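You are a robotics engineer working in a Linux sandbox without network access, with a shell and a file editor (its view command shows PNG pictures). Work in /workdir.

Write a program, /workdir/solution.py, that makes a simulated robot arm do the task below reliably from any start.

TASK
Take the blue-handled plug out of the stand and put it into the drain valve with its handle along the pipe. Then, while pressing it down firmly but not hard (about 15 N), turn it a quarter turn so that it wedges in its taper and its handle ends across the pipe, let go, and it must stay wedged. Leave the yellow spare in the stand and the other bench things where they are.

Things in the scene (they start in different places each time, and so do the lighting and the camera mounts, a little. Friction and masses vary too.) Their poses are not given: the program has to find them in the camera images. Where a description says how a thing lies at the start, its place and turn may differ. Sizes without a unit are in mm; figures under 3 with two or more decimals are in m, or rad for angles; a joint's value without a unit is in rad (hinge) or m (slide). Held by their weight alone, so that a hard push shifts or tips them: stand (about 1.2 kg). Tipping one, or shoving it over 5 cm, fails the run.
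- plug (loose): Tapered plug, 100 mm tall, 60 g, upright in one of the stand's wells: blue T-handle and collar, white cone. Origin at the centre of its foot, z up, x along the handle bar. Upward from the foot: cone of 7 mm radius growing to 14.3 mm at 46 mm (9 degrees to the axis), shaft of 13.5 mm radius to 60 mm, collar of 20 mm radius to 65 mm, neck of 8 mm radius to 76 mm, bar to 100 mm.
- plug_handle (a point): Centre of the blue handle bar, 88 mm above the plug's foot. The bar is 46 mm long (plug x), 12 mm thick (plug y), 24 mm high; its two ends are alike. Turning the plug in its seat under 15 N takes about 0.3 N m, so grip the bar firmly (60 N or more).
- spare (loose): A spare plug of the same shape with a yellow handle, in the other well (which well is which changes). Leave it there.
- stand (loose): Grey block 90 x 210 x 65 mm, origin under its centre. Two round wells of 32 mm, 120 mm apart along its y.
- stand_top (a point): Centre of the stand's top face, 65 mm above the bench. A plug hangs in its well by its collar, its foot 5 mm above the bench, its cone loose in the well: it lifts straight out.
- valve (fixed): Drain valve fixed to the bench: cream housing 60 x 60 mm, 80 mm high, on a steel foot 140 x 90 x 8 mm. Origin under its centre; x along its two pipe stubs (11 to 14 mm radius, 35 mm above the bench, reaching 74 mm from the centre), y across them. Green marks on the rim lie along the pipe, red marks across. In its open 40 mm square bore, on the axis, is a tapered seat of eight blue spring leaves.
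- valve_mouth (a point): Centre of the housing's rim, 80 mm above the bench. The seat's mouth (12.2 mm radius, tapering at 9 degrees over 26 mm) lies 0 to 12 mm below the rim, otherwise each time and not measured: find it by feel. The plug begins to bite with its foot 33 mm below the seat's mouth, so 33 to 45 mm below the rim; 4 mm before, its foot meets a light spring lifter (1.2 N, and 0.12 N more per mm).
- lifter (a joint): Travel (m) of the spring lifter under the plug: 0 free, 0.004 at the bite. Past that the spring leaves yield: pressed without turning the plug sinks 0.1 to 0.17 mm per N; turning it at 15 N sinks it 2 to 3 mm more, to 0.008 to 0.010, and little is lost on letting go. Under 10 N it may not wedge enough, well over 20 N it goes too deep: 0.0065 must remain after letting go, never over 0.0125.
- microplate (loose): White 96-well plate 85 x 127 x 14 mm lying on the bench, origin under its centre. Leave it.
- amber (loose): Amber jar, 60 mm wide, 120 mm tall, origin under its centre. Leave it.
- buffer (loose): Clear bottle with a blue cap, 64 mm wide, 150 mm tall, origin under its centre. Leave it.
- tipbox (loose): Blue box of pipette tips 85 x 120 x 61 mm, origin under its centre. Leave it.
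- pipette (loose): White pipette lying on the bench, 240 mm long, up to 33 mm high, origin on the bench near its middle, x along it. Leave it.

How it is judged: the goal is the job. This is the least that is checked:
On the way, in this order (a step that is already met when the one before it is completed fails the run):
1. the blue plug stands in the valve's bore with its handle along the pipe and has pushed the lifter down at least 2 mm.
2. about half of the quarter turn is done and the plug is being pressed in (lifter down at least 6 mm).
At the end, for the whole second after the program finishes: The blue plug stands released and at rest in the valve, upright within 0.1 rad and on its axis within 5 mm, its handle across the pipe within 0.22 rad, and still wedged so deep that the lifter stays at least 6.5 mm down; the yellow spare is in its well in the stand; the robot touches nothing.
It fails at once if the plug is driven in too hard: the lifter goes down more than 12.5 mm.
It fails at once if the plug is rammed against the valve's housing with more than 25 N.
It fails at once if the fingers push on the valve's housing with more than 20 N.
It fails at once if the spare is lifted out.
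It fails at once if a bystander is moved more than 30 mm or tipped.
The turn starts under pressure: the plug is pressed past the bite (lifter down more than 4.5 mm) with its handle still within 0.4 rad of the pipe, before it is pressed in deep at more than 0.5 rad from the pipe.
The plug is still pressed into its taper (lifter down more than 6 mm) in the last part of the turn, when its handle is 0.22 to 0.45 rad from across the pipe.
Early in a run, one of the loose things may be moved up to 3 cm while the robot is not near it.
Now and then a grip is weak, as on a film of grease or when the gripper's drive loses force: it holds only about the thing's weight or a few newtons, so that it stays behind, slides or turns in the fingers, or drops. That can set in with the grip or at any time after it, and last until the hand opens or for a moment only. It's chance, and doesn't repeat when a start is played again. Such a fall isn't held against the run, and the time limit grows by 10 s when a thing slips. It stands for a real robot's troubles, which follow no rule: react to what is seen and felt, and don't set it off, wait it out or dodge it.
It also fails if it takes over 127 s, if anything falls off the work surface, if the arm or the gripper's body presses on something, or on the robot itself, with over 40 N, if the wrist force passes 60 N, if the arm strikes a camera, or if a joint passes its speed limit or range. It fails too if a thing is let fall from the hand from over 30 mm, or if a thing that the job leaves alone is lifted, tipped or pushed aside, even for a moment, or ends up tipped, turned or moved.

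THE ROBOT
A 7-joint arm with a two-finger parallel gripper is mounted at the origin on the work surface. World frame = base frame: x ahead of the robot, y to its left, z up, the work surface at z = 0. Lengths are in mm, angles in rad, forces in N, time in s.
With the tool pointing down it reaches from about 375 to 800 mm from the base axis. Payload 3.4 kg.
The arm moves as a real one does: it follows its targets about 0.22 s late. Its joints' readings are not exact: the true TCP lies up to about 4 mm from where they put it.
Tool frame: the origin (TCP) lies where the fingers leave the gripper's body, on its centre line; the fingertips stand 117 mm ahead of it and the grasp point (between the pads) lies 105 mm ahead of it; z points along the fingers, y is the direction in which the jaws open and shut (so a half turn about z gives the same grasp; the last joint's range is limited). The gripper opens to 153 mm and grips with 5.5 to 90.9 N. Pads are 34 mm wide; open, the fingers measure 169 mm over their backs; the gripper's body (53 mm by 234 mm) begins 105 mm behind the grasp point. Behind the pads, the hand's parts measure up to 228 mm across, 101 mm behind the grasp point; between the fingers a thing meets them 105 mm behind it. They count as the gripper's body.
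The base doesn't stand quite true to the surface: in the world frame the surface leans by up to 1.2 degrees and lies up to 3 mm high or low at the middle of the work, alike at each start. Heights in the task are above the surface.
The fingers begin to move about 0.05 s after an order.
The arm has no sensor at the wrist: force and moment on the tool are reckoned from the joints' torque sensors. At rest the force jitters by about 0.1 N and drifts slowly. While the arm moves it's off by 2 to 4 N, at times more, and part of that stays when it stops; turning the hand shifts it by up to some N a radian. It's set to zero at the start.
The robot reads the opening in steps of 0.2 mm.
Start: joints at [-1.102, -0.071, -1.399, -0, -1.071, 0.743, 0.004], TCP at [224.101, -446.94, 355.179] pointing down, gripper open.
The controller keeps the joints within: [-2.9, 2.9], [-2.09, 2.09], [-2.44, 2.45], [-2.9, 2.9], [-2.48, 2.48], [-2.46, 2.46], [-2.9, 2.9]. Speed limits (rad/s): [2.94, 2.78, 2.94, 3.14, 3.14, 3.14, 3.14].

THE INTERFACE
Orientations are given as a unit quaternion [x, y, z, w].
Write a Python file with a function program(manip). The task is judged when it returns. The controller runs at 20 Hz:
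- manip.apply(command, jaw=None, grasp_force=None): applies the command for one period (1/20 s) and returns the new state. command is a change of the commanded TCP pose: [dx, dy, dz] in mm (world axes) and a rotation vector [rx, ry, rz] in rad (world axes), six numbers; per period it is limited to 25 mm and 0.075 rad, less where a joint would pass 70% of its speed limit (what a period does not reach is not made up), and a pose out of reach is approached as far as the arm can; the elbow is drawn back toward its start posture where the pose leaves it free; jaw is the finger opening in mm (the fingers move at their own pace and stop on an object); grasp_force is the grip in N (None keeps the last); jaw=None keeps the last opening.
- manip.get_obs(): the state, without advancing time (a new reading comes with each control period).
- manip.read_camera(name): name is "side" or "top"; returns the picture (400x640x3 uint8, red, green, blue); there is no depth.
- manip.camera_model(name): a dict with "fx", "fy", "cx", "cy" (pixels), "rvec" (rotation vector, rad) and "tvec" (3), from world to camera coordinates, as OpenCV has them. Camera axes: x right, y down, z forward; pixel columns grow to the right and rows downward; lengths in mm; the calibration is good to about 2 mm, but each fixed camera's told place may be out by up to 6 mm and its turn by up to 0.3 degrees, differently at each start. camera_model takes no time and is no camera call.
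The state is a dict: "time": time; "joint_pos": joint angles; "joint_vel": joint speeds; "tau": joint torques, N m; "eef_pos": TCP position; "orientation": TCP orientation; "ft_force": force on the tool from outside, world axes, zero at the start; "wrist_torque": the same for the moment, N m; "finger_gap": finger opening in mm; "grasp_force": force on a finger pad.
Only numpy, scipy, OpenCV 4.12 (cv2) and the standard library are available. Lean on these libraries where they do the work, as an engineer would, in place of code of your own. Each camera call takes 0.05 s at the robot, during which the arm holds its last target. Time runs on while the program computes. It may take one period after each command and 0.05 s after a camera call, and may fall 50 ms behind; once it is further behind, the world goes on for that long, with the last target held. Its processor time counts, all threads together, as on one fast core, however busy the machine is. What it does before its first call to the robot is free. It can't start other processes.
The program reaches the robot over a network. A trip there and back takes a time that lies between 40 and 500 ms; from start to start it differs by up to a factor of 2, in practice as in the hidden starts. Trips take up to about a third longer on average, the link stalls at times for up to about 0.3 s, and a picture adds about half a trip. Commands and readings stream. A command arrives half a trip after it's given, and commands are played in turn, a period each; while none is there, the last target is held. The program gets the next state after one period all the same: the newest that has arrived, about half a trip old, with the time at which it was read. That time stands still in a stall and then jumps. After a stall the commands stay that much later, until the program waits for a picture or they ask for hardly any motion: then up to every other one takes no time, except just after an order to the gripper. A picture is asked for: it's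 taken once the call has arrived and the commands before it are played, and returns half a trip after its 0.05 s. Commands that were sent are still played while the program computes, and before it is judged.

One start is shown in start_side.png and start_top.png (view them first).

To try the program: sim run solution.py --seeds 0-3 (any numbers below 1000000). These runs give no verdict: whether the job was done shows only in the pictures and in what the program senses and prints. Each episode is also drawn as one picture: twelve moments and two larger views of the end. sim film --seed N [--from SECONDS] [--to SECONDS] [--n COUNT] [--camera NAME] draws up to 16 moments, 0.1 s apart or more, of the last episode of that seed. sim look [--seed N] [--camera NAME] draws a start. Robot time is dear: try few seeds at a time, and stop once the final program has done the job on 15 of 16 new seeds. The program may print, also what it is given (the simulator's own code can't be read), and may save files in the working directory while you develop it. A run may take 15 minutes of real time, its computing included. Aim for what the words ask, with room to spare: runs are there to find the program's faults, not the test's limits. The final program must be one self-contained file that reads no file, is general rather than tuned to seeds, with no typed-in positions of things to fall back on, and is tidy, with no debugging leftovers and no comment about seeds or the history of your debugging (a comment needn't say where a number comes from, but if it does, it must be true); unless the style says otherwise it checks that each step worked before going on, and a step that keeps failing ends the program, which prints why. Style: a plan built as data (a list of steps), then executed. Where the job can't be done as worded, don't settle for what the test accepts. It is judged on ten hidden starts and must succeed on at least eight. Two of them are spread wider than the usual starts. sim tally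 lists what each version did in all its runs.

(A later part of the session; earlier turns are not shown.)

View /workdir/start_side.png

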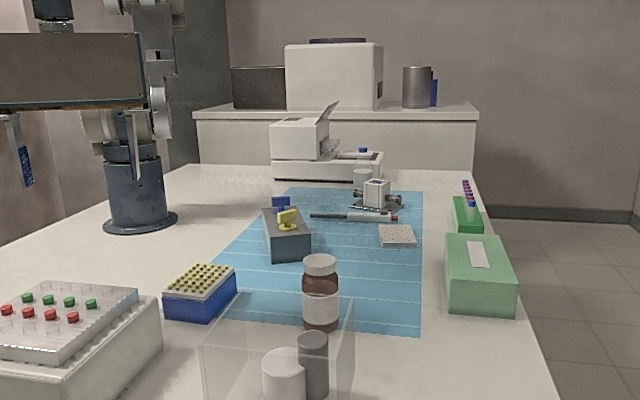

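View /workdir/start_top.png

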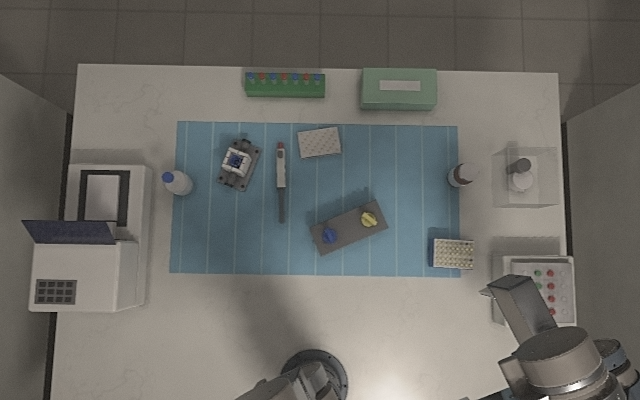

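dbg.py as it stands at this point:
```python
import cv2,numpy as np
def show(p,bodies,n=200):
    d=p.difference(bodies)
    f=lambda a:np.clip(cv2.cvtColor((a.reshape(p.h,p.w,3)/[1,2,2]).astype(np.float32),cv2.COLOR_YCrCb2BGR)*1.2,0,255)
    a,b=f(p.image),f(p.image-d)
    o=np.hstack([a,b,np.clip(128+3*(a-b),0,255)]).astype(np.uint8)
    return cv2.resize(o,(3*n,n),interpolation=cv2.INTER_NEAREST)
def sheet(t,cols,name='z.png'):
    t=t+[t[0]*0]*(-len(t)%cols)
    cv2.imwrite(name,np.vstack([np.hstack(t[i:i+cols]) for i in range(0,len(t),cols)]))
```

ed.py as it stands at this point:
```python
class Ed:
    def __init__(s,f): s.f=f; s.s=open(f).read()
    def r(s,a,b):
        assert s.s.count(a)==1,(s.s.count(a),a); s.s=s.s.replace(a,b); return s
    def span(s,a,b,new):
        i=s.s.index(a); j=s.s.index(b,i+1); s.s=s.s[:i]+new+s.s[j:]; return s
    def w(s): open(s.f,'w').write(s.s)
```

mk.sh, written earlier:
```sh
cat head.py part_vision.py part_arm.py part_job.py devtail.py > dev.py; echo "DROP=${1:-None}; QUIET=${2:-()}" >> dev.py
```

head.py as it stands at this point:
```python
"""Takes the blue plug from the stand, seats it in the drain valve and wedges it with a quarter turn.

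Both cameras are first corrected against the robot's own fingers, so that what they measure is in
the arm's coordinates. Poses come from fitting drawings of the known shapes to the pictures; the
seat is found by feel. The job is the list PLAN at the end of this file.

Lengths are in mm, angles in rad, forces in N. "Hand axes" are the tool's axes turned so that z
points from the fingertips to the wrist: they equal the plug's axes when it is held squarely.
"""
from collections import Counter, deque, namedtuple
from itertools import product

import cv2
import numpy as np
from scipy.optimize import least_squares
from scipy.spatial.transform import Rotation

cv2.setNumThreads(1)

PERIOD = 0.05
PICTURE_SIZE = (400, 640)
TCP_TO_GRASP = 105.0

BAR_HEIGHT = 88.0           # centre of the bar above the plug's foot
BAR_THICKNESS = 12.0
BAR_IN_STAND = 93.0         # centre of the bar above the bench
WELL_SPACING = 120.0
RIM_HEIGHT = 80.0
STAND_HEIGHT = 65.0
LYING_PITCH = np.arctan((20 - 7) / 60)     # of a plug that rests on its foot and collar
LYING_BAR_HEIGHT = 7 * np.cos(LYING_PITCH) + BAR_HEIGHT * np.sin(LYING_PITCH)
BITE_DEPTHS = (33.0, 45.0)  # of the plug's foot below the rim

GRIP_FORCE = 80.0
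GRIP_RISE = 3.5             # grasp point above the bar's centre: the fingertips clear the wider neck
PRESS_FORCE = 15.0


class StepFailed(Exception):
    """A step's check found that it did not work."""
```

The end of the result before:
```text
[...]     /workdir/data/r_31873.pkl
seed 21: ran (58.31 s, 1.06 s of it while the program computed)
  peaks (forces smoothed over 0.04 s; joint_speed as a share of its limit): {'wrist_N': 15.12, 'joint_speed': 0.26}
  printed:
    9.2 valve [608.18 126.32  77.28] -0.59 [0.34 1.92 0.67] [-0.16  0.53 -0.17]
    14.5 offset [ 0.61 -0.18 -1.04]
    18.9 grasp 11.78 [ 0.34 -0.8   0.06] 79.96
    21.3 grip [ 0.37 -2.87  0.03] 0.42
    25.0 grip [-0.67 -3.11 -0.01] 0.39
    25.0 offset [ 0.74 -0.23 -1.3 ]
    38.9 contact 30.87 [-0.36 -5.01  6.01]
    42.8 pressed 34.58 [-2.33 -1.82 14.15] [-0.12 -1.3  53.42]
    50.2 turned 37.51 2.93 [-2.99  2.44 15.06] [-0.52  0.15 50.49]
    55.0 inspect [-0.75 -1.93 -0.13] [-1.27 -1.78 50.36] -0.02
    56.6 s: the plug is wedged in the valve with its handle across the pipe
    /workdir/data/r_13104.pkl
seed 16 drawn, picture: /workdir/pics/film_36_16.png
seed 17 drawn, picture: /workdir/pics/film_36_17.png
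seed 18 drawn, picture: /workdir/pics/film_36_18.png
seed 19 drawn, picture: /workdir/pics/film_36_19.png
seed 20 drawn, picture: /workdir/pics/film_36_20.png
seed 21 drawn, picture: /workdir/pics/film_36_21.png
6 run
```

```bash
cd /workdir; cat > t8.py <<'E'
import pickle,numpy as np,cv2
from dbg import sheet
t=[]
for f in '9593 1407 7963 19790 31873 13104 40849 1975'.split():
    d=pickle.load(open(f'data/r_{f}.pkl','rb'));st={n[1]:i for i,n in d['notes'] if n[0]=='STEP'}
    O=[l[3] for l in d['log']];z=np.array([o['eef_pos'][2] for o in O]);F=np.array([o['ft_force'] for o in O])
    a,b,c=st['insert'],st['turn'],st['release'];h=z-z[c];F=F-F[a:b][(h[a:b]>25)&(h[a:b]<40)].mean(0)
    im=np.full((400,480,3),255,np.uint8);P=lambda h,f:np.int32(np.c_[(20-h)*22,380-f*20])
    for k in range(0,21,2):cv2.line(im,tuple(P(k,0)[0]),tuple(P(k,18)[0]),(220,)*3);cv2.putText(im,str(k),tuple(P(k,-.8)[0]),0,.35,0)
    for k in range(0,19,5):cv2.line(im,tuple(P(20,k)[0]),tuple(P(0,k)[0]),(220,)*3)
    cv2.polylines(im,[P(h[a:b],F[a:b,2])],False,(255,0,0));cv2.polylines(im,[P(h[b:c],F[b:c,2])],False,(0,0,255));cv2.polylines(im,[P(h[a:c],np.linalg.norm(F[a:c,:2],axis=1))],False,(0,180,0));t.append(im)
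    print(f,'Fz end %.1f, after release %.1f'%(F[c,2],F[st['inspect']+3,2]))
sheet(t,4)
E
python3 t8.py
```

View /workdir/z.png

```text
9593 Fz end 15.0, after release 0.5
1407 Fz end 16.0, after release -0.5
7963 Fz end 12.9, after release -0.5
19790 Fz end 14.7, after release -0.0
31873 Fz end 14.7, after release 0.4
13104 Fz end 14.5, after release 0.1
40849 Fz end 16.0, after release -0.5
1975 Fz end 14.9, after release -0.4
```

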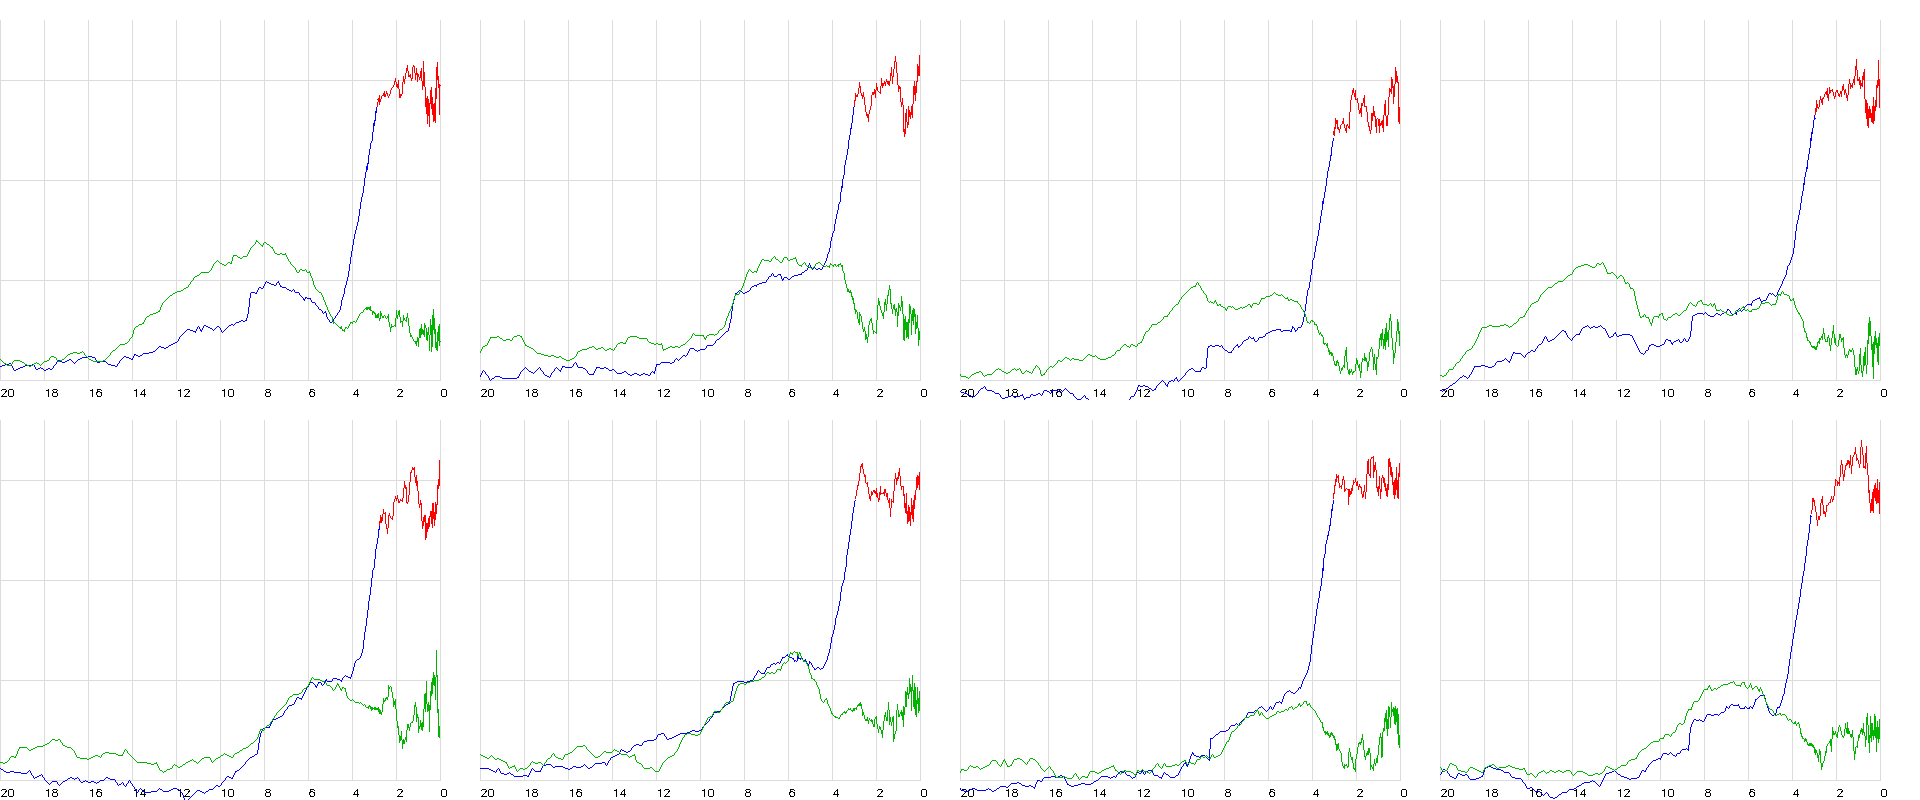

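```bash
cd /workdir; python3 - <<'E'
from ed import Ed
e=Ed('part_job.py')
e.r("self.wedged[2] + 2.5:","self.wedged[2] + 3.5:")
e.r("aim = self.valve + (self.seat_misses > 0 and not self.slipped) * rotz(self.seat_misses * np.pi / 2) @ [5, 0, 0]","aim = self.valve + SEAT_SEARCH[0 if self.slipped else self.seat_misses % len(SEAT_SEARCH)]")
e.w()
Ed('head.py').r("PRESS_FORCE = 15.0\n","PRESS_FORCE = 15.0\nSEAT_SEARCH = np.array([[0, 0, 0], [0, 5, 0], [0, -5, 0], [5, 0, 0]])   # aims after missing the seat\n").w()
e=Ed('devtail.py')
e.r("            if k == 0: jaw = 15\n            if k == 8: jaw = 0\n","            if DROP[0] == 'turn':\n                if k == 0: jaw = 0; grasp_force = 5.5\n            elif k == 0: jaw = 15\n            elif k == 8: jaw = 0\n")
e.w()
E
Q="('hand','blue','plug','offset','valve')"
sh mk.sh "('lift',22,1)" "$Q"; sim run dev.py --seeds 22; sh mk.sh "('insert',5,1)" "$Q"; sim run dev.py --seeds 23; sh mk.sh "('turn',70,1)" "$Q"; sim run dev.py --seeds 24
```

```text
seed 22: ran (75.17 s, 0.98 s of it while the program computed)
  peaks (forces smoothed over 0.04 s; joint_speed as a share of its limit): {'wrist_N': 15.58, 'joint_speed': 0.32}
  printed:
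    17.9 grasp 11.78 [-0.35 -0.31 -0.34] 79.99
    20.9 s: 'lift' failed: the plug is not held squarely: the fingers are 0.5 mm apart
    32.2 grasp 11.78 [ 0.34 -0.28  0.55] 79.99
    34.4 grip [-0.12 -3.59  0.  ] 0.29
    38.3 grip [-0.54 -1.5  -0.  ] 0.19
    58.6 contact 43.69 [-3.02  1.37  6.12]
    60.2 pressed 44.84 [-4.05  0.48 14.23] [-1.32  0.88 43.16]
    67.5 turned 47.79 2.94 [-1.97 -1.49 15.92] [-1.93  0.1  40.21]
    72.0 inspect [ 1.52 -0.26 -0.03] [-0.42 -0.16 40.18] 0.02
    73.5 s: the plug is wedged in the valve with its handle across the pipe
    /workdir/data/r_6453.pkl
seed 22 drawn, picture: /workdir/pics/film_37_22.png
1 run
seed 23: ran (62.59 s, 1.0 s of it while the program computed)
  peaks (forces smoothed over 0.04 s; joint_speed as a share of its limit): {'wrist_N': 16.7, 'joint_speed': 0.34}
  printed:
    18.3 grasp 11.78 [-0.01 -0.06 -0.19] 79.97
    20.6 grip [ 0.76 -3.53 -0.  ] 0.43
    24.7 grip [ 1.8  -2.84 -0.01] 0.31
    26.4 s: 'insert' failed: the plug is not held squarely: the fingers are 13.9 mm apart
    40.0 grasp 11.78 [-0.41  2.03  0.52] 80.37
    47.0 pressed 44.44 [-2.97  0.2  14.17] [ 0.02  0.86 43.56]
    54.4 turned 47.37 2.93 [-2.86 -0.58 14.67] [-0.18  1.2  40.63]
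    59.5 inspect [ 0.64 -0.41 -1.74] [ 0.46  0.79 38.89] 0.03
    61.0 s: the plug is wedged in the valve with its handle across the pipe
    /workdir/data/r_23995.pkl
seed 23 drawn, picture: /workdir/pics/film_38_23.png
1 run
seed 24: ran (81.16 s, 1.12 s of it while the program computed)
  peaks (forces smoothed over 0.04 s; joint_speed as a share of its limit): {'wrist_N': 19.21, 'joint_speed': 0.27}
  printed:
    16.5 grasp 11.78 [-0.31 -0.98 -1.31] 79.97
    18.6 grip [-0.66 -2.33  0.01] 0.29
    22.7 grip [-0.74 -2.41 -0.01] 0.27
    41.8 contact 40.78 [-2.44 -0.87  6.28]
    44.0 pressed 41.67 [-2.92 -1.34 13.4 ] [-1.99 -0.16 46.33]
    47.9 s: 'turn' failed: the grip is weak
    61.0 grasp 11.78 [-1.79  2.63  4.42] 79.82
    66.7 pressed 42.87 [-2.74 -3.93 16.82] [-0.38 -0.71 45.13]
    73.9 turned 44.94 2.07 [-1.67  0.84 15.5 ] [-1.53  1.81 43.06]
    78.3 inspect [ 0.93 -3.36  0.1 ] [-0.59 -1.55 43.16] -0.02
    79.6 s: the plug is wedged in the valve with its handle across the pipe
    /workdir/data/r_1067.pkl
seed 24 drawn, picture: /workdir/pics/film_39_24.png
1 run
```

```bash
cd /workdir; python3 - <<'E'
from ed import Ed
Ed('head.py').r("GRIP_RISE = 3.5 ","GRIP_RISE = 4.5 ").w()
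e=Ed('part_job.py')
e.s=e.s.replace('lay_down','find_plug_if_dropped')
e.w()
e=Ed('devtail.py')
e.r("if DROP[0] == 'turn':","if DROP[0] == 'carry':\n                if k == 0: jaw = 12.3\n                if k == 1: jaw = 0\n            elif DROP[0] in ('turn', 'lift'):")
e.w()
E
Q="('hand','blue','plug','offset','valve')"
sh mk.sh "('carry',15,1)" "$Q"; sim run dev.py --seeds 25; sh mk.sh "('lift',12,1)" "$Q"; sim run dev.py --seeds 26; cat head.py part_vision.py part_arm.py part_job.py | grep -v '^ *note(' > solution.py; sed -n '/^# -* the arm/,$p' solution.py
```

```text
seed 25: ran (51.58 s, 0.94 s of it while the program computed)
  peaks (forces smoothed over 0.04 s; joint_speed as a share of its limit): {'wrist_N': 15.39, 'joint_speed': 0.32}
  printed:
    16.2 grasp 11.78 [0.43 0.51 2.31] 79.98
    18.4 grip [-0.64 -4.32 -0.02] 0.38
    21.2 grip [ 1.47 -7.4   0.02] 0.34
    34.6 contact 31.17 [-2.15  3.75  6.16]
    36.9 pressed 32.84 [-2.83  0.47 14.1 ] [-0.16  0.46 55.16]
    44.2 turned 35.87 3.02 [-0.97  0.55 15.55] [-0.88  1.08 52.13]
    48.8 inspect [ 0.72  0.49 -2.7 ] [-0.16  1.56 49.44] -0.01
    50.0 s: the plug is wedged in the valve with its handle across the pipe
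    /workdir/data/r_1397.pkl
seed 25 drawn, picture: /workdir/pics/film_40_25.png
1 run
seed 26: ran (93.42 s, 1.22 s of it while the program computed)
  peaks (forces smoothed over 0.04 s; joint_speed as a share of its limit): {'wrist_N': 16.74, 'joint_speed': 0.31}
  printed:
    20.1 s: 'grasp' failed: the grip is weak
    33.4 grasp 11.78 [ 0.03 -0.05  3.02] 80.23
    35.7 grip [-1.12 -2.81  0.02] 0.53
    36.5 s: 'lift' failed: the grip is weak
    52.9 grasp 11.78 [ 0.06 -0.13  2.2 ] 79.97
    55.2 grip [-0.86 -2.72  0.02] 0.48
    58.8 grip [-0.04 -3.61 -0.01] 0.33
    75.0 contact 35.65 [ 4.75 -2.25  6.13]
    77.5 pressed 36.89 [ 0.99  0.44 13.52] [ 0.82 -0.24 51.11]
    84.8 turned 40.11 3.22 [-0.42 -0.73 15.06] [ 1.1  -0.33 47.89]
    90.1 inspect [-1.55  0.46 -0.33] [-0.45  0.12 47.56] 0.01
    91.8 s: the plug is wedged in the valve with its handle across the pipe
    /workdir/data/r_12121.pkl
seed 26 drawn, picture: /workdir/pics/film_41_26.png
1 run
# ---------------------------------------------------------------- the arm

HAND_AXES = np.diag([-1.0, 1.0, -1.0])


def ease(t):
    t = np.clip(t, 0, 1)
    return t * t * (3 - 2 * t)


class Arm:
    """Keeps the commanded pose (p, R) of the grasp point and hand axes, and the newest readings."""

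    def __init__(self, manip):
        self.manip = manip
        self.state = manip.get_obs()
        self.offset = np.zeros(3)               # from where the joints put the hand to where it is seen
        self.R, self.p = self.pose()
        self.forces = deque([self.state["ft_force"]], maxlen=16)
        self.zero = np.zeros(3)
        self.stale = 0

    def pose(self):
        R = Rotation.from_quat(self.state["orientation"]).as_matrix() @ HAND_AXES
        return R, self.state["eef_pos"] - TCP_TO_GRASP * R[:, 2] + self.offset

    def correct(self, shift):
        """Takes note that the hand is seen this far from where it was thought to be."""
        self.offset, self.p = self.offset + shift, self.p + shift

    @property
    def time(self):
        return self.state["time"]

    @property
    def gap(self):
        return self.state["finger_gap"]

    @property
    def force(self):
        return np.mean(list(self.forces)[-3:], 0) - self.zero

    @property
    def stalled(self):
        return self.stale >= 2

    def tare(self, periods=4):
        self.zero = np.mean(list(self.forces)[-periods:], 0)

    def send(self, R, p, jaw=None, grip=None):
        shift = p - self.p + TCP_TO_GRASP * (R[:, 2] - self.R[:, 2])
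        before = self.time
        self.state = self.manip.apply(np.r_[shift, turn_between(self.R, R)], jaw=jaw, grasp_force=grip)
        self.R, self.p = R, np.array(p, float)
        self.stale = self.stale + 1 if self.time == before else 0
        self.forces.append(self.state["ft_force"])

    def hold(self, seconds=PERIOD, jaw=None, grip=None):
        for _ in range(round(seconds / PERIOD)):
            self.send(self.R, self.p, jaw, grip)

    def wait_for(self, condition, seconds):
        for _ in range(round(seconds / PERIOD)):
            if condition():
                return True
            self.hold()
        return condition()

    def move(self, R, p, speed=270.0, jaw=None, watch=None):
        """A smooth move at the given mean speed, on an arc around the base; watch() may raise to stop it."""
        start, end = (np.array([np.hypot(*q[:2]), bearing(q), q[2]]) for q in (self.p, p))
        first = rotz(-start[1]) @ self.R
        turn = turn_between(first, rotz(-end[1]) @ R)
        distance = np.linalg.norm((end - start) * [1, max(start[0], end[0]), 1])
        angle = np.linalg.norm(turn + (end[1] - start[1]) * UP)
        seconds = max(distance / speed, np.sqrt(distance / 250), max(angle, np.linalg.norm(turn)) / 0.85, 0.2)
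        for t in np.linspace(0, 1, round(seconds / PERIOD) + 1)[1:]:
            s = ease(t)
            radius, swing, z = start + s * (end - start)
            self.send(rotz(swing) @ rot(s * turn) @ first, rotz(swing) @ [radius, 0, z], jaw)
            if watch:
                watch()

    def giving_way(self, down_speed):
        """The shift for one period of moving down while yielding to sideways force."""
        if self.stalled:
            return np.zeros(3)
        load = np.linalg.norm(self.force[:2])
        give = self.force[:2] / max(load, 1e-6) * np.clip(0.14 * (load - 1.0), 0, 1.5)
        return np.append(give, -down_speed) * PERIOD

    def arrived(self):
        R, p = self.pose()
        return np.linalg.norm(p - self.p) < 1.0 and np.linalg.norm(turn_between(R, self.R)) < 0.01

    def settle(self):
        """Waits until the arm is at its target, making up what it did not reach: for free space only."""
        for _ in range(2):
            if self.wait_for(self.arrived, 2.5):
                return
            target = self.R, self.p
            self.R, self.p = self.pose()
            self.move(*target, speed=60)
        raise StepFailed("the arm does not reach its target")

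    def photograph(self, name, camera):
        rgb = self.manip.read_camera(name)
        self.state = self.manip.get_obs()
        return Picture(camera, rgb)


# ---------------------------------------------------------------- the job

def show_pose(xy):
    """A pose in which the hand leans forward and both cameras see a finger pad."""
    return rotz(bearing(xy)) @ rot([0, -0.95, 0]) @ rotz(0.9), np.append(xy, 210.0)


def natural_yaw(yaw, p):
    """Of the two equal yaws of a bar at p, the one that keeps the last joint nearer its middle."""
    return bearing(p) + wrap_half(yaw - bearing(p))


def usual_sink(progress):
    """About how far a plug pressed at 15 N has sunk by this share of the turn; most comes early."""
    return 1.5 * ease(progress / 0.45) + 0.9 * progress


class Job:
    """What is known about the scene, and the steps that act on it."""

    def __init__(self, manip):
        self.arm = Arm(manip)
        self.home = self.arm.R, self.arm.p
        self.cameras = {name: Camera(manip.camera_model(name)) for name in ("top", "side")}
        self.top, self.side = self.cameras["top"], self.cameras["side"]
        self.first, self.latest = {}, {}        # pictures by camera: of the start, and the newest pair
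        self.first_pixels = []                  # plug, spare and valve in the first top picture
        self.plug = self.plug_yaw = None        # centre of the bar while the plug is not held
        self.plug_pixel = None                  # the same in the top picture
        self.spare = self.spare_yaw = None
        self.well = None                        # centre of the bar when the plug hangs in its well
        self.valve = self.pipe_yaw = None       # centre of the rim
        self.wedged = None                      # centre of the bar at the end of the turn
        self.in_valve = False                   # whether the plug stands in the valve
        self.fallen = None                      # azimuth, roll and floor height while the plug lies
        self.lean = 0.0                         # of the hand that picks the lying plug up
        self.in_hand = np.zeros(3)              # the plug's axis at the bar's height, in hand axes
        self.slipped = False                    # whether the plug has moved between the fingers
        self.seat_misses = 0

    # ---- seeing

    def take_pictures(self):
        self.latest = {name: self.arm.photograph(name, camera) for name, camera in self.cameras.items()}

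    def side_picture(self):
        self.arm.settle()
        return self.arm.photograph("side", self.side)

    def triangulate(self, top_pixel, seen_from_side):
        views = [(self.top, top_pixel, 0.4), (self.side, self.side.project(seen_from_side), 0.25)]
        return triangulate(views, seen_from_side)

    def sight_hand(self, picture, behind, reach):
        return sight(picture, [(fingers(self.arm.gap), *self.arm.pose())], reach, behind)

    def occluders(self, p, *bodies):
        """Mask of those of the bodies that stand between the side camera and p."""
        eye = self.side.eye
        nearer = [body for body in bodies if np.linalg.norm(body[2] - eye) < np.linalg.norm(p - eye)]
        return cv2.dilate(outline(self.side, nearer), disc(2))

    def find_plugs(self, where):
        found = find_plugs(self.latest["top"], BAR_IN_STAND, where & (distance_from(self.valve) > 45))
        (self.plug, self.plug_yaw), (self.spare, self.spare_yaw) = found

    def plug_body(self):
        return HANDLE, rotz(self.plug_yaw), self.plug

    def spare_body(self):
        return HANDLE, rotz(self.spare_yaw), self.spare

    def valve_body(self):
        return VALVE, rotz(self.pipe_yaw), self.valve

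    def stand_body(self):
        return STAND, rotz(bearing(self.well - self.spare) + np.pi / 2), (self.well + self.spare) / 2 - 28 * UP

    def triangulate_plug(self, side_picture, reach):
        """Updates the free plug's place from its pixel in the top picture and this side picture."""
        hidden = self.occluders(self.plug, self.spare_body())
        if self.in_valve:
            hidden |= outline(self.side, [self.valve_body()])
            seen = sight(side_picture, [(PLUG, rotz(self.plug_yaw), self.plug)], reach, self.first["side"], hidden)
        else:
            seen = sight(side_picture, [self.plug_body()], reach, hidden=hidden)
        self.plug = self.triangulate(self.plug_pixel, seen)

    def look_at_grip(self):
        """Measures in a side picture how the plug sits between the fingers, and notes a slip."""
        picture = self.side_picture()
        self.check_held()
        (R, p), hand = self.arm.pose(), fingers(self.arm.gap)

        def place(x):
            return [(hand, R, p), (PLUG, R @ rot([0, x[2], 0]), p + R @ [x[0], 0, x[1]])]

        def away_from_plug(x):
            return 1 - cv2.dilate(outline(self.side, place(x)[1:]), disc(3))

        # A shift or tilt along the bar does not show when the camera looks along it.
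        shown = max((R[:, 0] @ self.side.R[0]) ** 2, 0.02)
        starts = [np.array([self.in_hand[0], z, 0]) for z in -GRIP_RISE - np.arange(0, 20, 3)]
        x = max(starts, key=lambda x: blue_shift(picture, place(x), 1)[1])
        for _ in range(2):
            patch = Patch(picture, place(x), self.first["side"], away_from_plug(x))
            x = patch.fit(place, x, [1, 1, 0.02], pull=[0.5 / shown ** 2, 0.5, 2 / shown ** 2])
        along, down, tilt = x
        self.slipped = abs(along) > 8 or down < -GRIP_RISE - 5 or abs(tilt) > 0.09
        return np.array([along - tilt * (70 if self.slipped else 35), 0, down])

    # ---- moving the held plug

    def holding(self):
        return abs(self.arm.gap - BAR_THICKNESS) < 1.5

    def check_held(self):
        if not self.holding():
            raise StepFailed(f"the plug is not held squarely: the fingers are {self.arm.gap:.1f} mm apart")

    def check_anything_held(self):
        if self.arm.gap < BAR_THICKNESS - 1.5:
            raise StepFailed("the fingers are empty")

    def check_firm(self):
        if self.arm.state["grasp_force"] < 0.6 * GRIP_FORCE:
            raise StepFailed("the grip is weak")

    def check_free(self):
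        if self.arm.force[2] > 12:
            raise StepFailed("the way down is blocked")

    def hand_for(self, centre, yaw):
        """The hand's pose that holds the plug upright with its bar there."""
        return rotz(yaw), centre - rotz(yaw) @ self.in_hand

    def target_centre(self):
        return self.arm.p + self.arm.R @ self.in_hand

    def measured_centre(self):
        R, p = self.arm.pose()
        return p + R @ self.in_hand

    def depth(self, centre):
        """How far the plug's foot is below the rim when its bar is at the centre."""
        return self.valve[2] + BAR_HEIGHT - centre[2]

    def comply(self, down_speed, yaw):
        """One period of moving the plug down its axis while it gives way to sideways force."""
        self.check_held()
        self.arm.send(*self.hand_for(self.target_centre() + self.arm.giving_way(down_speed), yaw))

    def lower_hand(self, R, p, speed):
        arm = self.arm
        arm.tare()
        arm.move(R, p, speed, watch=self.check_free)
        if not arm.wait_for(arm.arrived, 2.0):
            raise StepFailed("the hand does not get down")
        self.check_free()

    def close_fingers(self, widest):
        """Closes softly, so that the plug can settle between the pads, and then grips."""
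        arm = self.arm
        for jaw in np.arange(widest + 10, 0, -2.0):
            arm.hold(jaw=jaw, grip=8)
        if not arm.wait_for(lambda: arm.gap < widest, 2.0):
            raise StepFailed("the fingers meet the plug askew")
        arm.hold(jaw=0, grip=GRIP_FORCE)
        arm.wait_for(lambda: arm.state["grasp_force"] > 0.8 * GRIP_FORCE, 2.0)
        self.check_firm()

    def open_fingers(self):
        arm = self.arm
        wide = min(max(arm.gap + 20, 56), 90)
        for jaw in np.linspace(min(max(arm.gap, BAR_THICKNESS), wide), wide, 14):
            arm.hold(jaw=jaw)
        if not arm.wait_for(lambda: arm.gap > wide - 15, 2.5):
            raise StepFailed("the fingers do not open")

    def withdraw(self):
        """Rises clear, goes out of the cameras' way and takes pictures."""
        arm = self.arm
        arm.move(arm.R, np.append(arm.p[:2], max(arm.p[2] + 20, 210)), speed=120)
        arm.move(*self.home)
        self.take_pictures()

    # ---- the steps

    def survey(self):
        self.take_pictures()
        self.first = self.latest
        self.valve, yaw = find_valve(self.first["top"], RIM_HEIGHT)
        self.pipe_yaw = natural_yaw(yaw, self.valve)
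        self.find_plugs(where=True)
        self.first_pixels = [self.top.project(p) for p in (self.plug, self.spare, self.valve)]

    def calibrate(self, y):
        """Shows the fingers to both cameras, at a place where nothing blue lies behind them."""
        def clearance(xy):
            pixel = self.top.project(show_pose(xy)[1])
            return min(40, np.linalg.norm(self.first_pixels - pixel, axis=1).min())

        self.arm.move(*show_pose(max(([x, y] for x in (640, 680, 720)), key=clearance)), jaw=90)
        self.arm.settle()
        self.take_pictures()
        for name, camera in self.cameras.items():
            seen = self.sight_hand(self.latest[name], self.first[name], reach=9)
            camera.add_sighting(self.arm.pose()[1], seen)

    def locate_valve(self):
        plug, spare, valve = self.first_pixels
        self.plug = self.well = self.top.at_height(plug, BAR_IN_STAND)
        self.spare = self.top.at_height(spare, BAR_IN_STAND)
        guess = self.top.at_height(valve, RIM_HEIGHT)
        hidden = self.occluders(guess, self.stand_body(), self.spare_body(), self.plug_body())
        seen = [sight(self.first["side"], [(VALVE, rotz(self.pipe_yaw), self.top.at_height(valve, z))], hidden=hidden)
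                for z in RIM_HEIGHT + np.array([-4, -1, 2])]
        self.valve = self.triangulate(valve, np.median(seen, 0))

    def locate_plug_in_stand(self):
        self.in_valve = False
        self.find_plugs(where=distance_from(self.well) < 45)
        self.plug_pixel = self.top.project(self.plug)
        self.triangulate_plug(self.latest["side"], 3)
        self.spare[2] = self.plug[2]
        self.well = self.plug

    def locate_plug_in_valve(self):
        self.in_valve = True
        place = self.valve + (BAR_HEIGHT - np.mean(BITE_DEPTHS)) * UP
        self.plug, self.plug_yaw = fit_handle(self.latest["top"], place, self.first["top"])
        self.plug_pixel = self.top.project(self.plug)
        self.triangulate_plug(self.latest["side"], 5)
        if np.any(np.abs(self.plug - place) > [8, 8, 20]):
            raise StepFailed("the plug does not stand in the valve")

    def locate_fallen_plug(self):
        self.in_valve = False
        floors = self.well[2] - BAR_IN_STAND, self.valve[2] - RIM_HEIGHT
        spot = find_new_blue(self.latest["top"], self.first["top"], floors[0] + LYING_BAR_HEIGHT, self.well)
        pixel = self.top.project(spot)
        if touches(self.top.at_height(pixel, floors[0] + STAND_HEIGHT + 10)[None] - 20 * UP, [self.stand_body()], 0):
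            floor = floors[0] + STAND_HEIGHT
        else:
            span = (self.valve - self.well)[:2]
            floor = np.interp((spot - self.well)[:2] @ span / (span @ span), [0, 1], floors)
        spot = self.top.at_height(pixel, floor + LYING_BAR_HEIGHT)
        self.plug, azimuth, roll = fit_lying(self.latest["top"], self.first["top"], spot)
        self.fallen = azimuth, roll, floor

    def lying_grasps(self):
        """Grasps (R, p, lean, opening) on the outer end of the lying plug's bar that clear stand and valve."""
        azimuth, roll, floor = self.fallen
        yaw = natural_yaw(azimuth, self.plug)
        end = self.plug + 10 * lying(azimuth)[:, 2]
        width = 46 * abs(np.sin(roll)) + BAR_THICKNESS * abs(np.cos(roll))
        for tip_height, opening, lean in product((3.5, 10), (64, width + 12, width + 6), (0.35, 0.15)):
            R = rotz(azimuth) @ rot([0, lean, 0]) @ rotz(yaw - azimuth)
            z = floor + tip_height + 12 * np.cos(lean) + 16 * np.sin(lean)
            p = end + R[:, 2] * (z - end[2]) / R[2, 2]
            across = opening / 2 + np.array([0, 9])
            points = np.array(list(product(np.linspace(-16, 16, 5), np.r_[across, -across], np.arange(-12, 105, 4))))
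            wrist_has_room = np.linalg.norm((p + 365 * R[:, 2])[:2]) > 280
            if wrist_has_room and not touches(points @ R.T + p, [self.stand_body(), self.spare_body(), self.valve_body()], 1.5):
                yield R, p, lean, opening

    def pick_up(self):
        """Takes the lying plug by its bar, the hand leaning toward the handle's end."""
        arm = self.arm
        grasp = next(self.lying_grasps(), None)
        if grasp is None:
            raise StepFailed("the fingers have no room beside the fallen plug")
        R, p, self.lean, opening = grasp
        arm.move(R, p + R[:, 2] * (200 - p[2]) / R[2, 2], jaw=opening)
        arm.move(R, p + 45 * R[:, 2], speed=150)
        arm.settle()
        self.lower_hand(R, p, 30)
        self.close_fingers(56)
        self.in_hand = (self.plug - p) @ R * [1, 0, 1]
        self.check_anything_held()
        arm.move(R, p + R[:, 2] * (200 - p[2]) / R[2, 2], speed=120, watch=self.check_anything_held)

    def stand_up(self):
        """Swings the picked-up plug upright, the wrist toward the robot's left, and leaves it in its well."""
        arm = self.arm
        flip = rotz(natural_yaw(self.fallen[0], self.plug) - self.fallen[0])
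        upright = rotz(bearing(self.well) - 1.15)
        R = upright @ rot([0, self.lean + LYING_PITCH - np.pi / 2, 0]) @ flip
        foot_at_top = self.well + (STAND_HEIGHT + BAR_HEIGHT - BAR_IN_STAND) * UP - R @ self.in_hand
        arm.move(rotz(bearing(self.well)), self.well + 135 * UP, watch=self.check_anything_held)
        arm.move(R, foot_at_top + 70 * UP, watch=self.check_anything_held)
        for aside in (0, 8, -8):
            arm.move(R, foot_at_top + upright @ [aside, 0, 8], speed=80, watch=self.check_anything_held)
            arm.settle()
            arm.tare()
            while (depth := foot_at_top[2] - arm.p[2]) < 42 and arm.force[2] < 6:
                self.check_anything_held()
                arm.send(R, arm.p + arm.giving_way(5 if depth < 14 else 12))
            if depth > 30:
                break
            arm.move(R, arm.p + (depth + 8) * UP, speed=40)
        else:
            raise StepFailed("the plug does not go into its well")
        arm.wait_for(arm.arrived, 1.0)
        self.open_fingers()
        arm.move(R, arm.p + 50 * R[:, 2], speed=100)
        self.fallen = None
        self.withdraw()

    def approach(self):
        """Hovers over the plug, turned so that the side camera sees a pad, and measures both again."""
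        arm = self.arm
        self.plug_yaw = natural_yaw(self.plug_yaw, self.plug)
        aside = wrap_half(self.plug_yaw + np.pi / 2 - bearing(self.plug - self.side.eye))
        yaw = self.plug_yaw + np.copysign(max(0.55 - abs(aside), 0), aside)
        arm.move(rotz(yaw), self.plug + 58 * UP, jaw=60)
        picture = self.side_picture()
        arm.correct(self.sight_hand(picture, self.first["side"], reach=0) - arm.pose()[1])
        before = self.plug
        self.triangulate_plug(picture, 4)
        if np.linalg.norm(self.plug - before) > 3:
            raise StepFailed("the plug has moved")

    def grasp(self):
        arm = self.arm
        centre = np.append(self.valve[:2], self.plug[2]) if self.in_valve else self.plug
        self.lower_hand(rotz(self.plug_yaw), centre + GRIP_RISE * UP, 50)
        arm.hold(0.2)
        arm.tare()
        self.close_fingers(19)
        self.check_held()
        self.in_hand, self.slipped = -GRIP_RISE * UP, False

    def lift(self):
        self.arm.move(self.arm.R, self.arm.p + 122 * UP, speed=80, watch=self.check_held)
        self.in_hand = self.look_at_grip()
        self.check_firm()
        if self.slipped:
            raise StepFailed("the plug has slipped in the fingers")

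    def carry(self):
        arm = self.arm
        above = np.append(self.valve[:2], self.target_centre()[2])
        arm.move(*self.hand_for(above, self.pipe_yaw), speed=200, watch=self.check_held)
        arm.move(*self.hand_for(self.valve + (BAR_HEIGHT + 22) * UP, self.pipe_yaw), watch=self.check_held)
        seen = self.look_at_grip()
        if self.slipped:
            self.in_hand = seen
        else:
            across_view = self.side.R[:2]
            arm.correct(across_view @ arm.R @ (seen - self.in_hand) @ across_view)

    def insert(self):
        """Lowers the plug into the seat until it begins to bear."""
        arm = self.arm
        aim = self.valve + SEAT_SEARCH[0 if self.slipped else self.seat_misses % len(SEAT_SEARCH)]
        arm.move(*self.hand_for(aim + (BAR_HEIGHT + 9) * UP, self.pipe_yaw), speed=30, watch=self.check_held)
        while self.depth(self.measured_centre()) < -3:
            arm.tare(16)
            self.comply(3.5, self.pipe_yaw)
        while arm.force[2] < 6:
            depth = self.depth(self.target_centre())
            if depth > BITE_DEPTHS[1] + 12:
                raise StepFailed("the plug meets no seat")
            speed = 3.5 if depth < BITE_DEPTHS[0] - 2 else 2.2
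            self.comply(speed / (1 + (np.linalg.norm(arm.force[:2]) / 7) ** 2), self.pipe_yaw)
        if self.depth(self.measured_centre()) < 17:
            self.seat_misses += 1
            raise StepFailed("the plug's foot has landed beside the seat's mouth")

    def press(self):
        arm = self.arm
        if self.slipped:
            raise StepFailed("the plug sits badly in the fingers")
        for _ in range(8):
            self.comply(0, self.pipe_yaw)
        steady, deadline = 0, arm.time + 15
        while steady < 6:
            if arm.time > deadline or self.depth(self.target_centre()) > BITE_DEPTHS[1] + 12:
                raise StepFailed("the pressing force does not build up")
            self.check_firm()
            error = PRESS_FORCE - arm.force[2]
            self.comply(np.clip(0.14 * error, -2, 1.3), self.pipe_yaw)
            steady = steady + 1 if abs(error) < 2 and np.linalg.norm(arm.force[:2]) < 5 else 0
        if self.depth(self.measured_centre()) < BITE_DEPTHS[0] - 4:
            raise StepFailed("the plug is stuck short of the seat")

    def turn(self):
        """Turns the plug across the pipe, following it down as it sinks, and only while it is pressed."""
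        arm = self.arm
        quarter = natural_yaw(self.pipe_yaw + np.pi / 2, self.valve) - self.pipe_yaw
        start, progress, deadline = self.measured_centre(), 0.0, arm.time + 16
        while progress < 1:
            self.check_firm()
            error = PRESS_FORCE - arm.force[2]
            sunk = (start - self.measured_centre())[2]
            if arm.time > deadline or (sunk > 4.2 and error > 5):
                raise StepFailed("the pressure does not hold during the turn")
            advance = 0 if arm.stalled else PERIOD / 7 * np.clip((7 - abs(error)) / 3, 0, 1)
            speed = np.clip(0.16 * error, -2, 1.2) + (usual_sink(progress + advance) - usual_sink(progress)) / PERIOD
            progress += advance
            self.comply(speed if sunk < 4.2 else min(speed, 0), self.pipe_yaw + quarter * ease(progress))
        if not arm.wait_for(lambda: abs(turn_between(arm.pose()[0], arm.R)[2]) < 0.015, 2.5):
            raise StepFailed("the hand does not complete the turn")
        self.check_held()
        self.check_firm()
        self.wedged = self.measured_centre()
        if arm.force[2] < 0.7 * PRESS_FORCE:
            raise StepFailed("the pressure was lost at the end of the turn")

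    def turn_back(self):
        """Takes the plug that stands in the valve back to along the pipe, without pressure."""
        arm = self.arm
        start = bearing(arm.R[:, 0])
        for t in np.linspace(0, 1, 10 + round(abs(self.pipe_yaw - start) / 0.5 / PERIOD)):
            self.check_firm()
            self.comply(np.clip(0.16 * (2 - arm.force[2]), -2, 0.5), start + (self.pipe_yaw - start) * ease(t))

    def inspect(self):
        self.withdraw()
        self.locate_plug_in_valve()
        if abs(wrap_half(self.plug_yaw - self.pipe_yaw - np.pi / 2)) > 0.19:
            raise StepFailed("the handle is not across the pipe")
        if self.plug[2] > self.wedged[2] + 3.5:
            raise StepFailed("the plug has come up out of its taper")

    # ---- recoveries: each returns the name of the step to go on with

    def start_over(self):
        self.withdraw()
        return "survey"

    def put_back(self):
        if self.holding():
            R, p = self.hand_for(self.well + 4 * UP, bearing(self.arm.R[:, 0]))
            self.arm.move(R, np.append(p[:2], self.arm.p[2]), speed=200)
            self.arm.move(R, p, speed=60)
            self.arm.wait_for(self.arm.arrived, 1.5)
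        return self.find_plug()

    def lift_off_seat(self):
        if not self.holding() or self.depth(self.measured_centre()) > 17:
            return self.find_plug()
        self.arm.move(self.arm.R, self.arm.p + (self.depth(self.target_centre()) + 30) * UP, speed=40)
        return "carry"

    def find_plug(self):
        self.open_fingers()
        self.withdraw()
        self.fallen = None
        for locate in (self.locate_plug_in_stand, self.locate_plug_in_valve):
            try:
                locate()
                return "approach"
            except StepFailed:
                continue
        self.locate_fallen_plug()
        return "pick up"

    def find_plug_if_dropped(self):
        if self.arm.gap > BAR_THICKNESS - 1.5:
            raise StepFailed("the fallen plug is in the hand but cannot be stood in its well")
        return self.find_plug()


# ---------------------------------------------------------------- the plan

Step = namedtuple("Step", "name action recovery needed", defaults=[lambda job: True])
MAX_FAILURES = 4

PLAN = [
    Step("survey", Job.survey, Job.start_over),
    Step("calibrate on the right", lambda job: job.calibrate(-170), Job.start_over),
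    Step("calibrate on the left", lambda job: job.calibrate(220), Job.start_over),
    Step("locate the valve", Job.locate_valve, Job.start_over),
    Step("pick up", Job.pick_up, Job.find_plug, lambda job: job.fallen),
    Step("stand up", Job.stand_up, Job.find_plug_if_dropped, lambda job: job.fallen),
    Step("locate the plug", Job.locate_plug_in_stand, Job.find_plug),
    Step("approach", Job.approach, Job.find_plug),
    Step("grasp", Job.grasp, Job.find_plug),
    Step("lift", Job.lift, Job.put_back, lambda job: not job.in_valve),
    Step("carry", Job.carry, Job.put_back, lambda job: not job.in_valve),
    Step("insert", Job.insert, Job.lift_off_seat, lambda job: not job.in_valve),
    Step("turn back", Job.turn_back, Job.find_plug, lambda job: job.in_valve),
    Step("press", Job.press, Job.find_plug),
    Step("turn", Job.turn, Job.find_plug),
    Step("release", Job.open_fingers, Job.find_plug),
    Step("inspect", Job.inspect, Job.find_plug),
]


def execute(plan, job):
    names, failures, index = [step.name for step in plan], Counter(), 0
    while index < len(plan):
        step = plan[index]
        try:
            if step.needed(job):
                step.action(job)
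            index += 1
        except StepFailed as failure:
            print(f"{job.arm.time:.1f} s: '{step.name}' failed: {failure}")
            failures[step.name] += 1
            if failures[step.name] >= MAX_FAILURES:
                raise StepFailed(f"'{step.name}' keeps failing: {failure}") from None
            index = names.index(step.recovery(job))


def program(manip):
    job = Job(manip)
    try:
        execute(PLAN, job)
        print(f"{job.arm.time:.1f} s: the plug is wedged in the valve with its handle across the pipe")
    except StepFailed as failure:
        print(f"{job.arm.time:.1f} s: giving up: {failure}")
```

```bash
cd /workdir; cat > t9.py <<'E'
exec(open('solution.py').read())
import pickle,glob
from dbg import sheet
np.set_printoptions(precision=1,suppress=True,linewidth=170)
t=[]
for f in sorted(glob.glob('data/r_*.pkl')):
    d=pickle.load(open(f,'rb'));T=Camera(d['cam']['top']);tops=[s for s in d['shots'] if s[0]=='top']
    a,b,c=(Picture(T,tops[i][1]) for i in (0,2,-1))
    v,_=find_valve(a,80);w=distance_from(v)>45
    (p,_),(s,_)=find_plugs(a,93,w);(p2,_),(s2,_)=find_plugs(b,93,w);s3,_=fit_handle(c,s2)
    print(f,p[:2],(p2-p)[:2],(s2-s)[:2],'spare at end',(s3-s2)[:2])
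    t.append(np.uint8(np.clip(128+2*(c.rgb-a.rgb),0,255))[100:300,140:500,::-1])
sheet(t,5)
E
OMP_NUM_THREADS=1 python3 t9.py
```

View /workdir/z.png

```text
data/r_1067.pkl [ 580.2 -177.7] [ 0.  -0.1] [ 0.5 -1. ] spare at end [-0.5  1. ]
data/r_1069.pkl [ 578.  -247.9] [-0.   0.1] [-0.1 -1.3] spare at end [-0.1  5.5]
data/r_11264.pkl [552.5 -98.1] [0.3 0.1] [-0.2  0. ] spare at end [0.2 0. ]
data/r_12121.pkl [519.4 -63.3] [-0.  -0.1] [0.1 0.5] spare at end [ 0.2 -0. ]
data/r_13104.pkl [ 591.4 -174.7] [ 0.2 -0.1] [-0.5  0.2] spare at end [0. 0.]
data/r_1397.pkl [ 470.3 -159.4] [ 0.  -0.1] [-0.2  0.1] spare at end [ 0.2 -0. ]
data/r_1407.pkl [ 445.9 -189.1] [ 0.4 -1.5] [-0.3 -1. ] spare at end [0.3 1.3]
data/r_16075.pkl [ 593.5 -247.7] [-0.  -0.3] [ 0.7 -1.2] spare at end [1.2 2.1]
data/r_19080.pkl [ 463.8 -213.4] [ 0.2 -0.2] [ 0.  -0.1] spare at end [-0.   0.1]
data/r_1975.pkl [561.5 -95.5] [-0.1 -0. ] [ 1.4 -1.5] spare at end [-1.   1.5]
data/r_19790.pkl [548.8 -15.6] [ 0.3 -0.6] [-0.  -0.2] spare at end [0.2 0.2]
data/r_2186.pkl [630.3  25.8] [ 0.2 -0.4] [-0.  -0.8] spare at end [-0.1  0.6]
data/r_23995.pkl [ 622.8 -197.1] [-0. -0.] [0.2 0. ] spare at end [-0.2 -0.1]
data/r_27856.pkl [482.  -99.9] [-0.9 -1.1] [-0.2 -1.7] spare at end [0.2 1.3]
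data/r_28093.pkl [585.5 -40.7] [-0.1 -0. ] [0.2 0. ] spare at end [-0.1 -0.1]
data/r_29736.pkl [ 636.7 -323. ] [-0.6  0.2] [ 0. -0.] spare at end [-0.3 -0.1]
data/r_31873.pkl [ 499.2 -162.2] [0.3 0.1] [ 0.1 -0.6] spare at end [-0.   0.4]
data/r_40849.pkl [ 531.  -111.8] [-0.3  0.3] [-0.3 -0.7] spare at end [0.  0.7]
data/r_6183.pkl [ 646.  -148.6] [-0.3  0.1] [ 0.3 -0.2] spare at end [-0.3  0.2]
data/r_6275.pkl [521.8 -87.1] [-0.2 -0.4] [-0.2 -0.4] spare at end [0.9 2.2]
data/r_6394.pkl [ 528.9 -245. ] [-0.1 -0. ] [0.4 0.1] spare at end [-0.5 -0.2]
data/r_6453.pkl [ 513.6 -189.8] [ 0.2 -0.6] [ 0.2 -0.1] spare at end [ 0.2 -0.2]
data/r_7963.pkl [ 427.2 -182.5] [-0.4 -0. ] [ 0.1 -0.1] spare at end [0.  0.2]
data/r_8847.pkl [511.1 -65.5] [ 0.4 -0.7] [ 0.3 -0.2] spare at end [-0.2  0.4]
data/r_9593.pkl [ 597.8 -239.8] [-0.3 -0.2] [ 0.  -0.2] spare at end [0.1 0. ]
```

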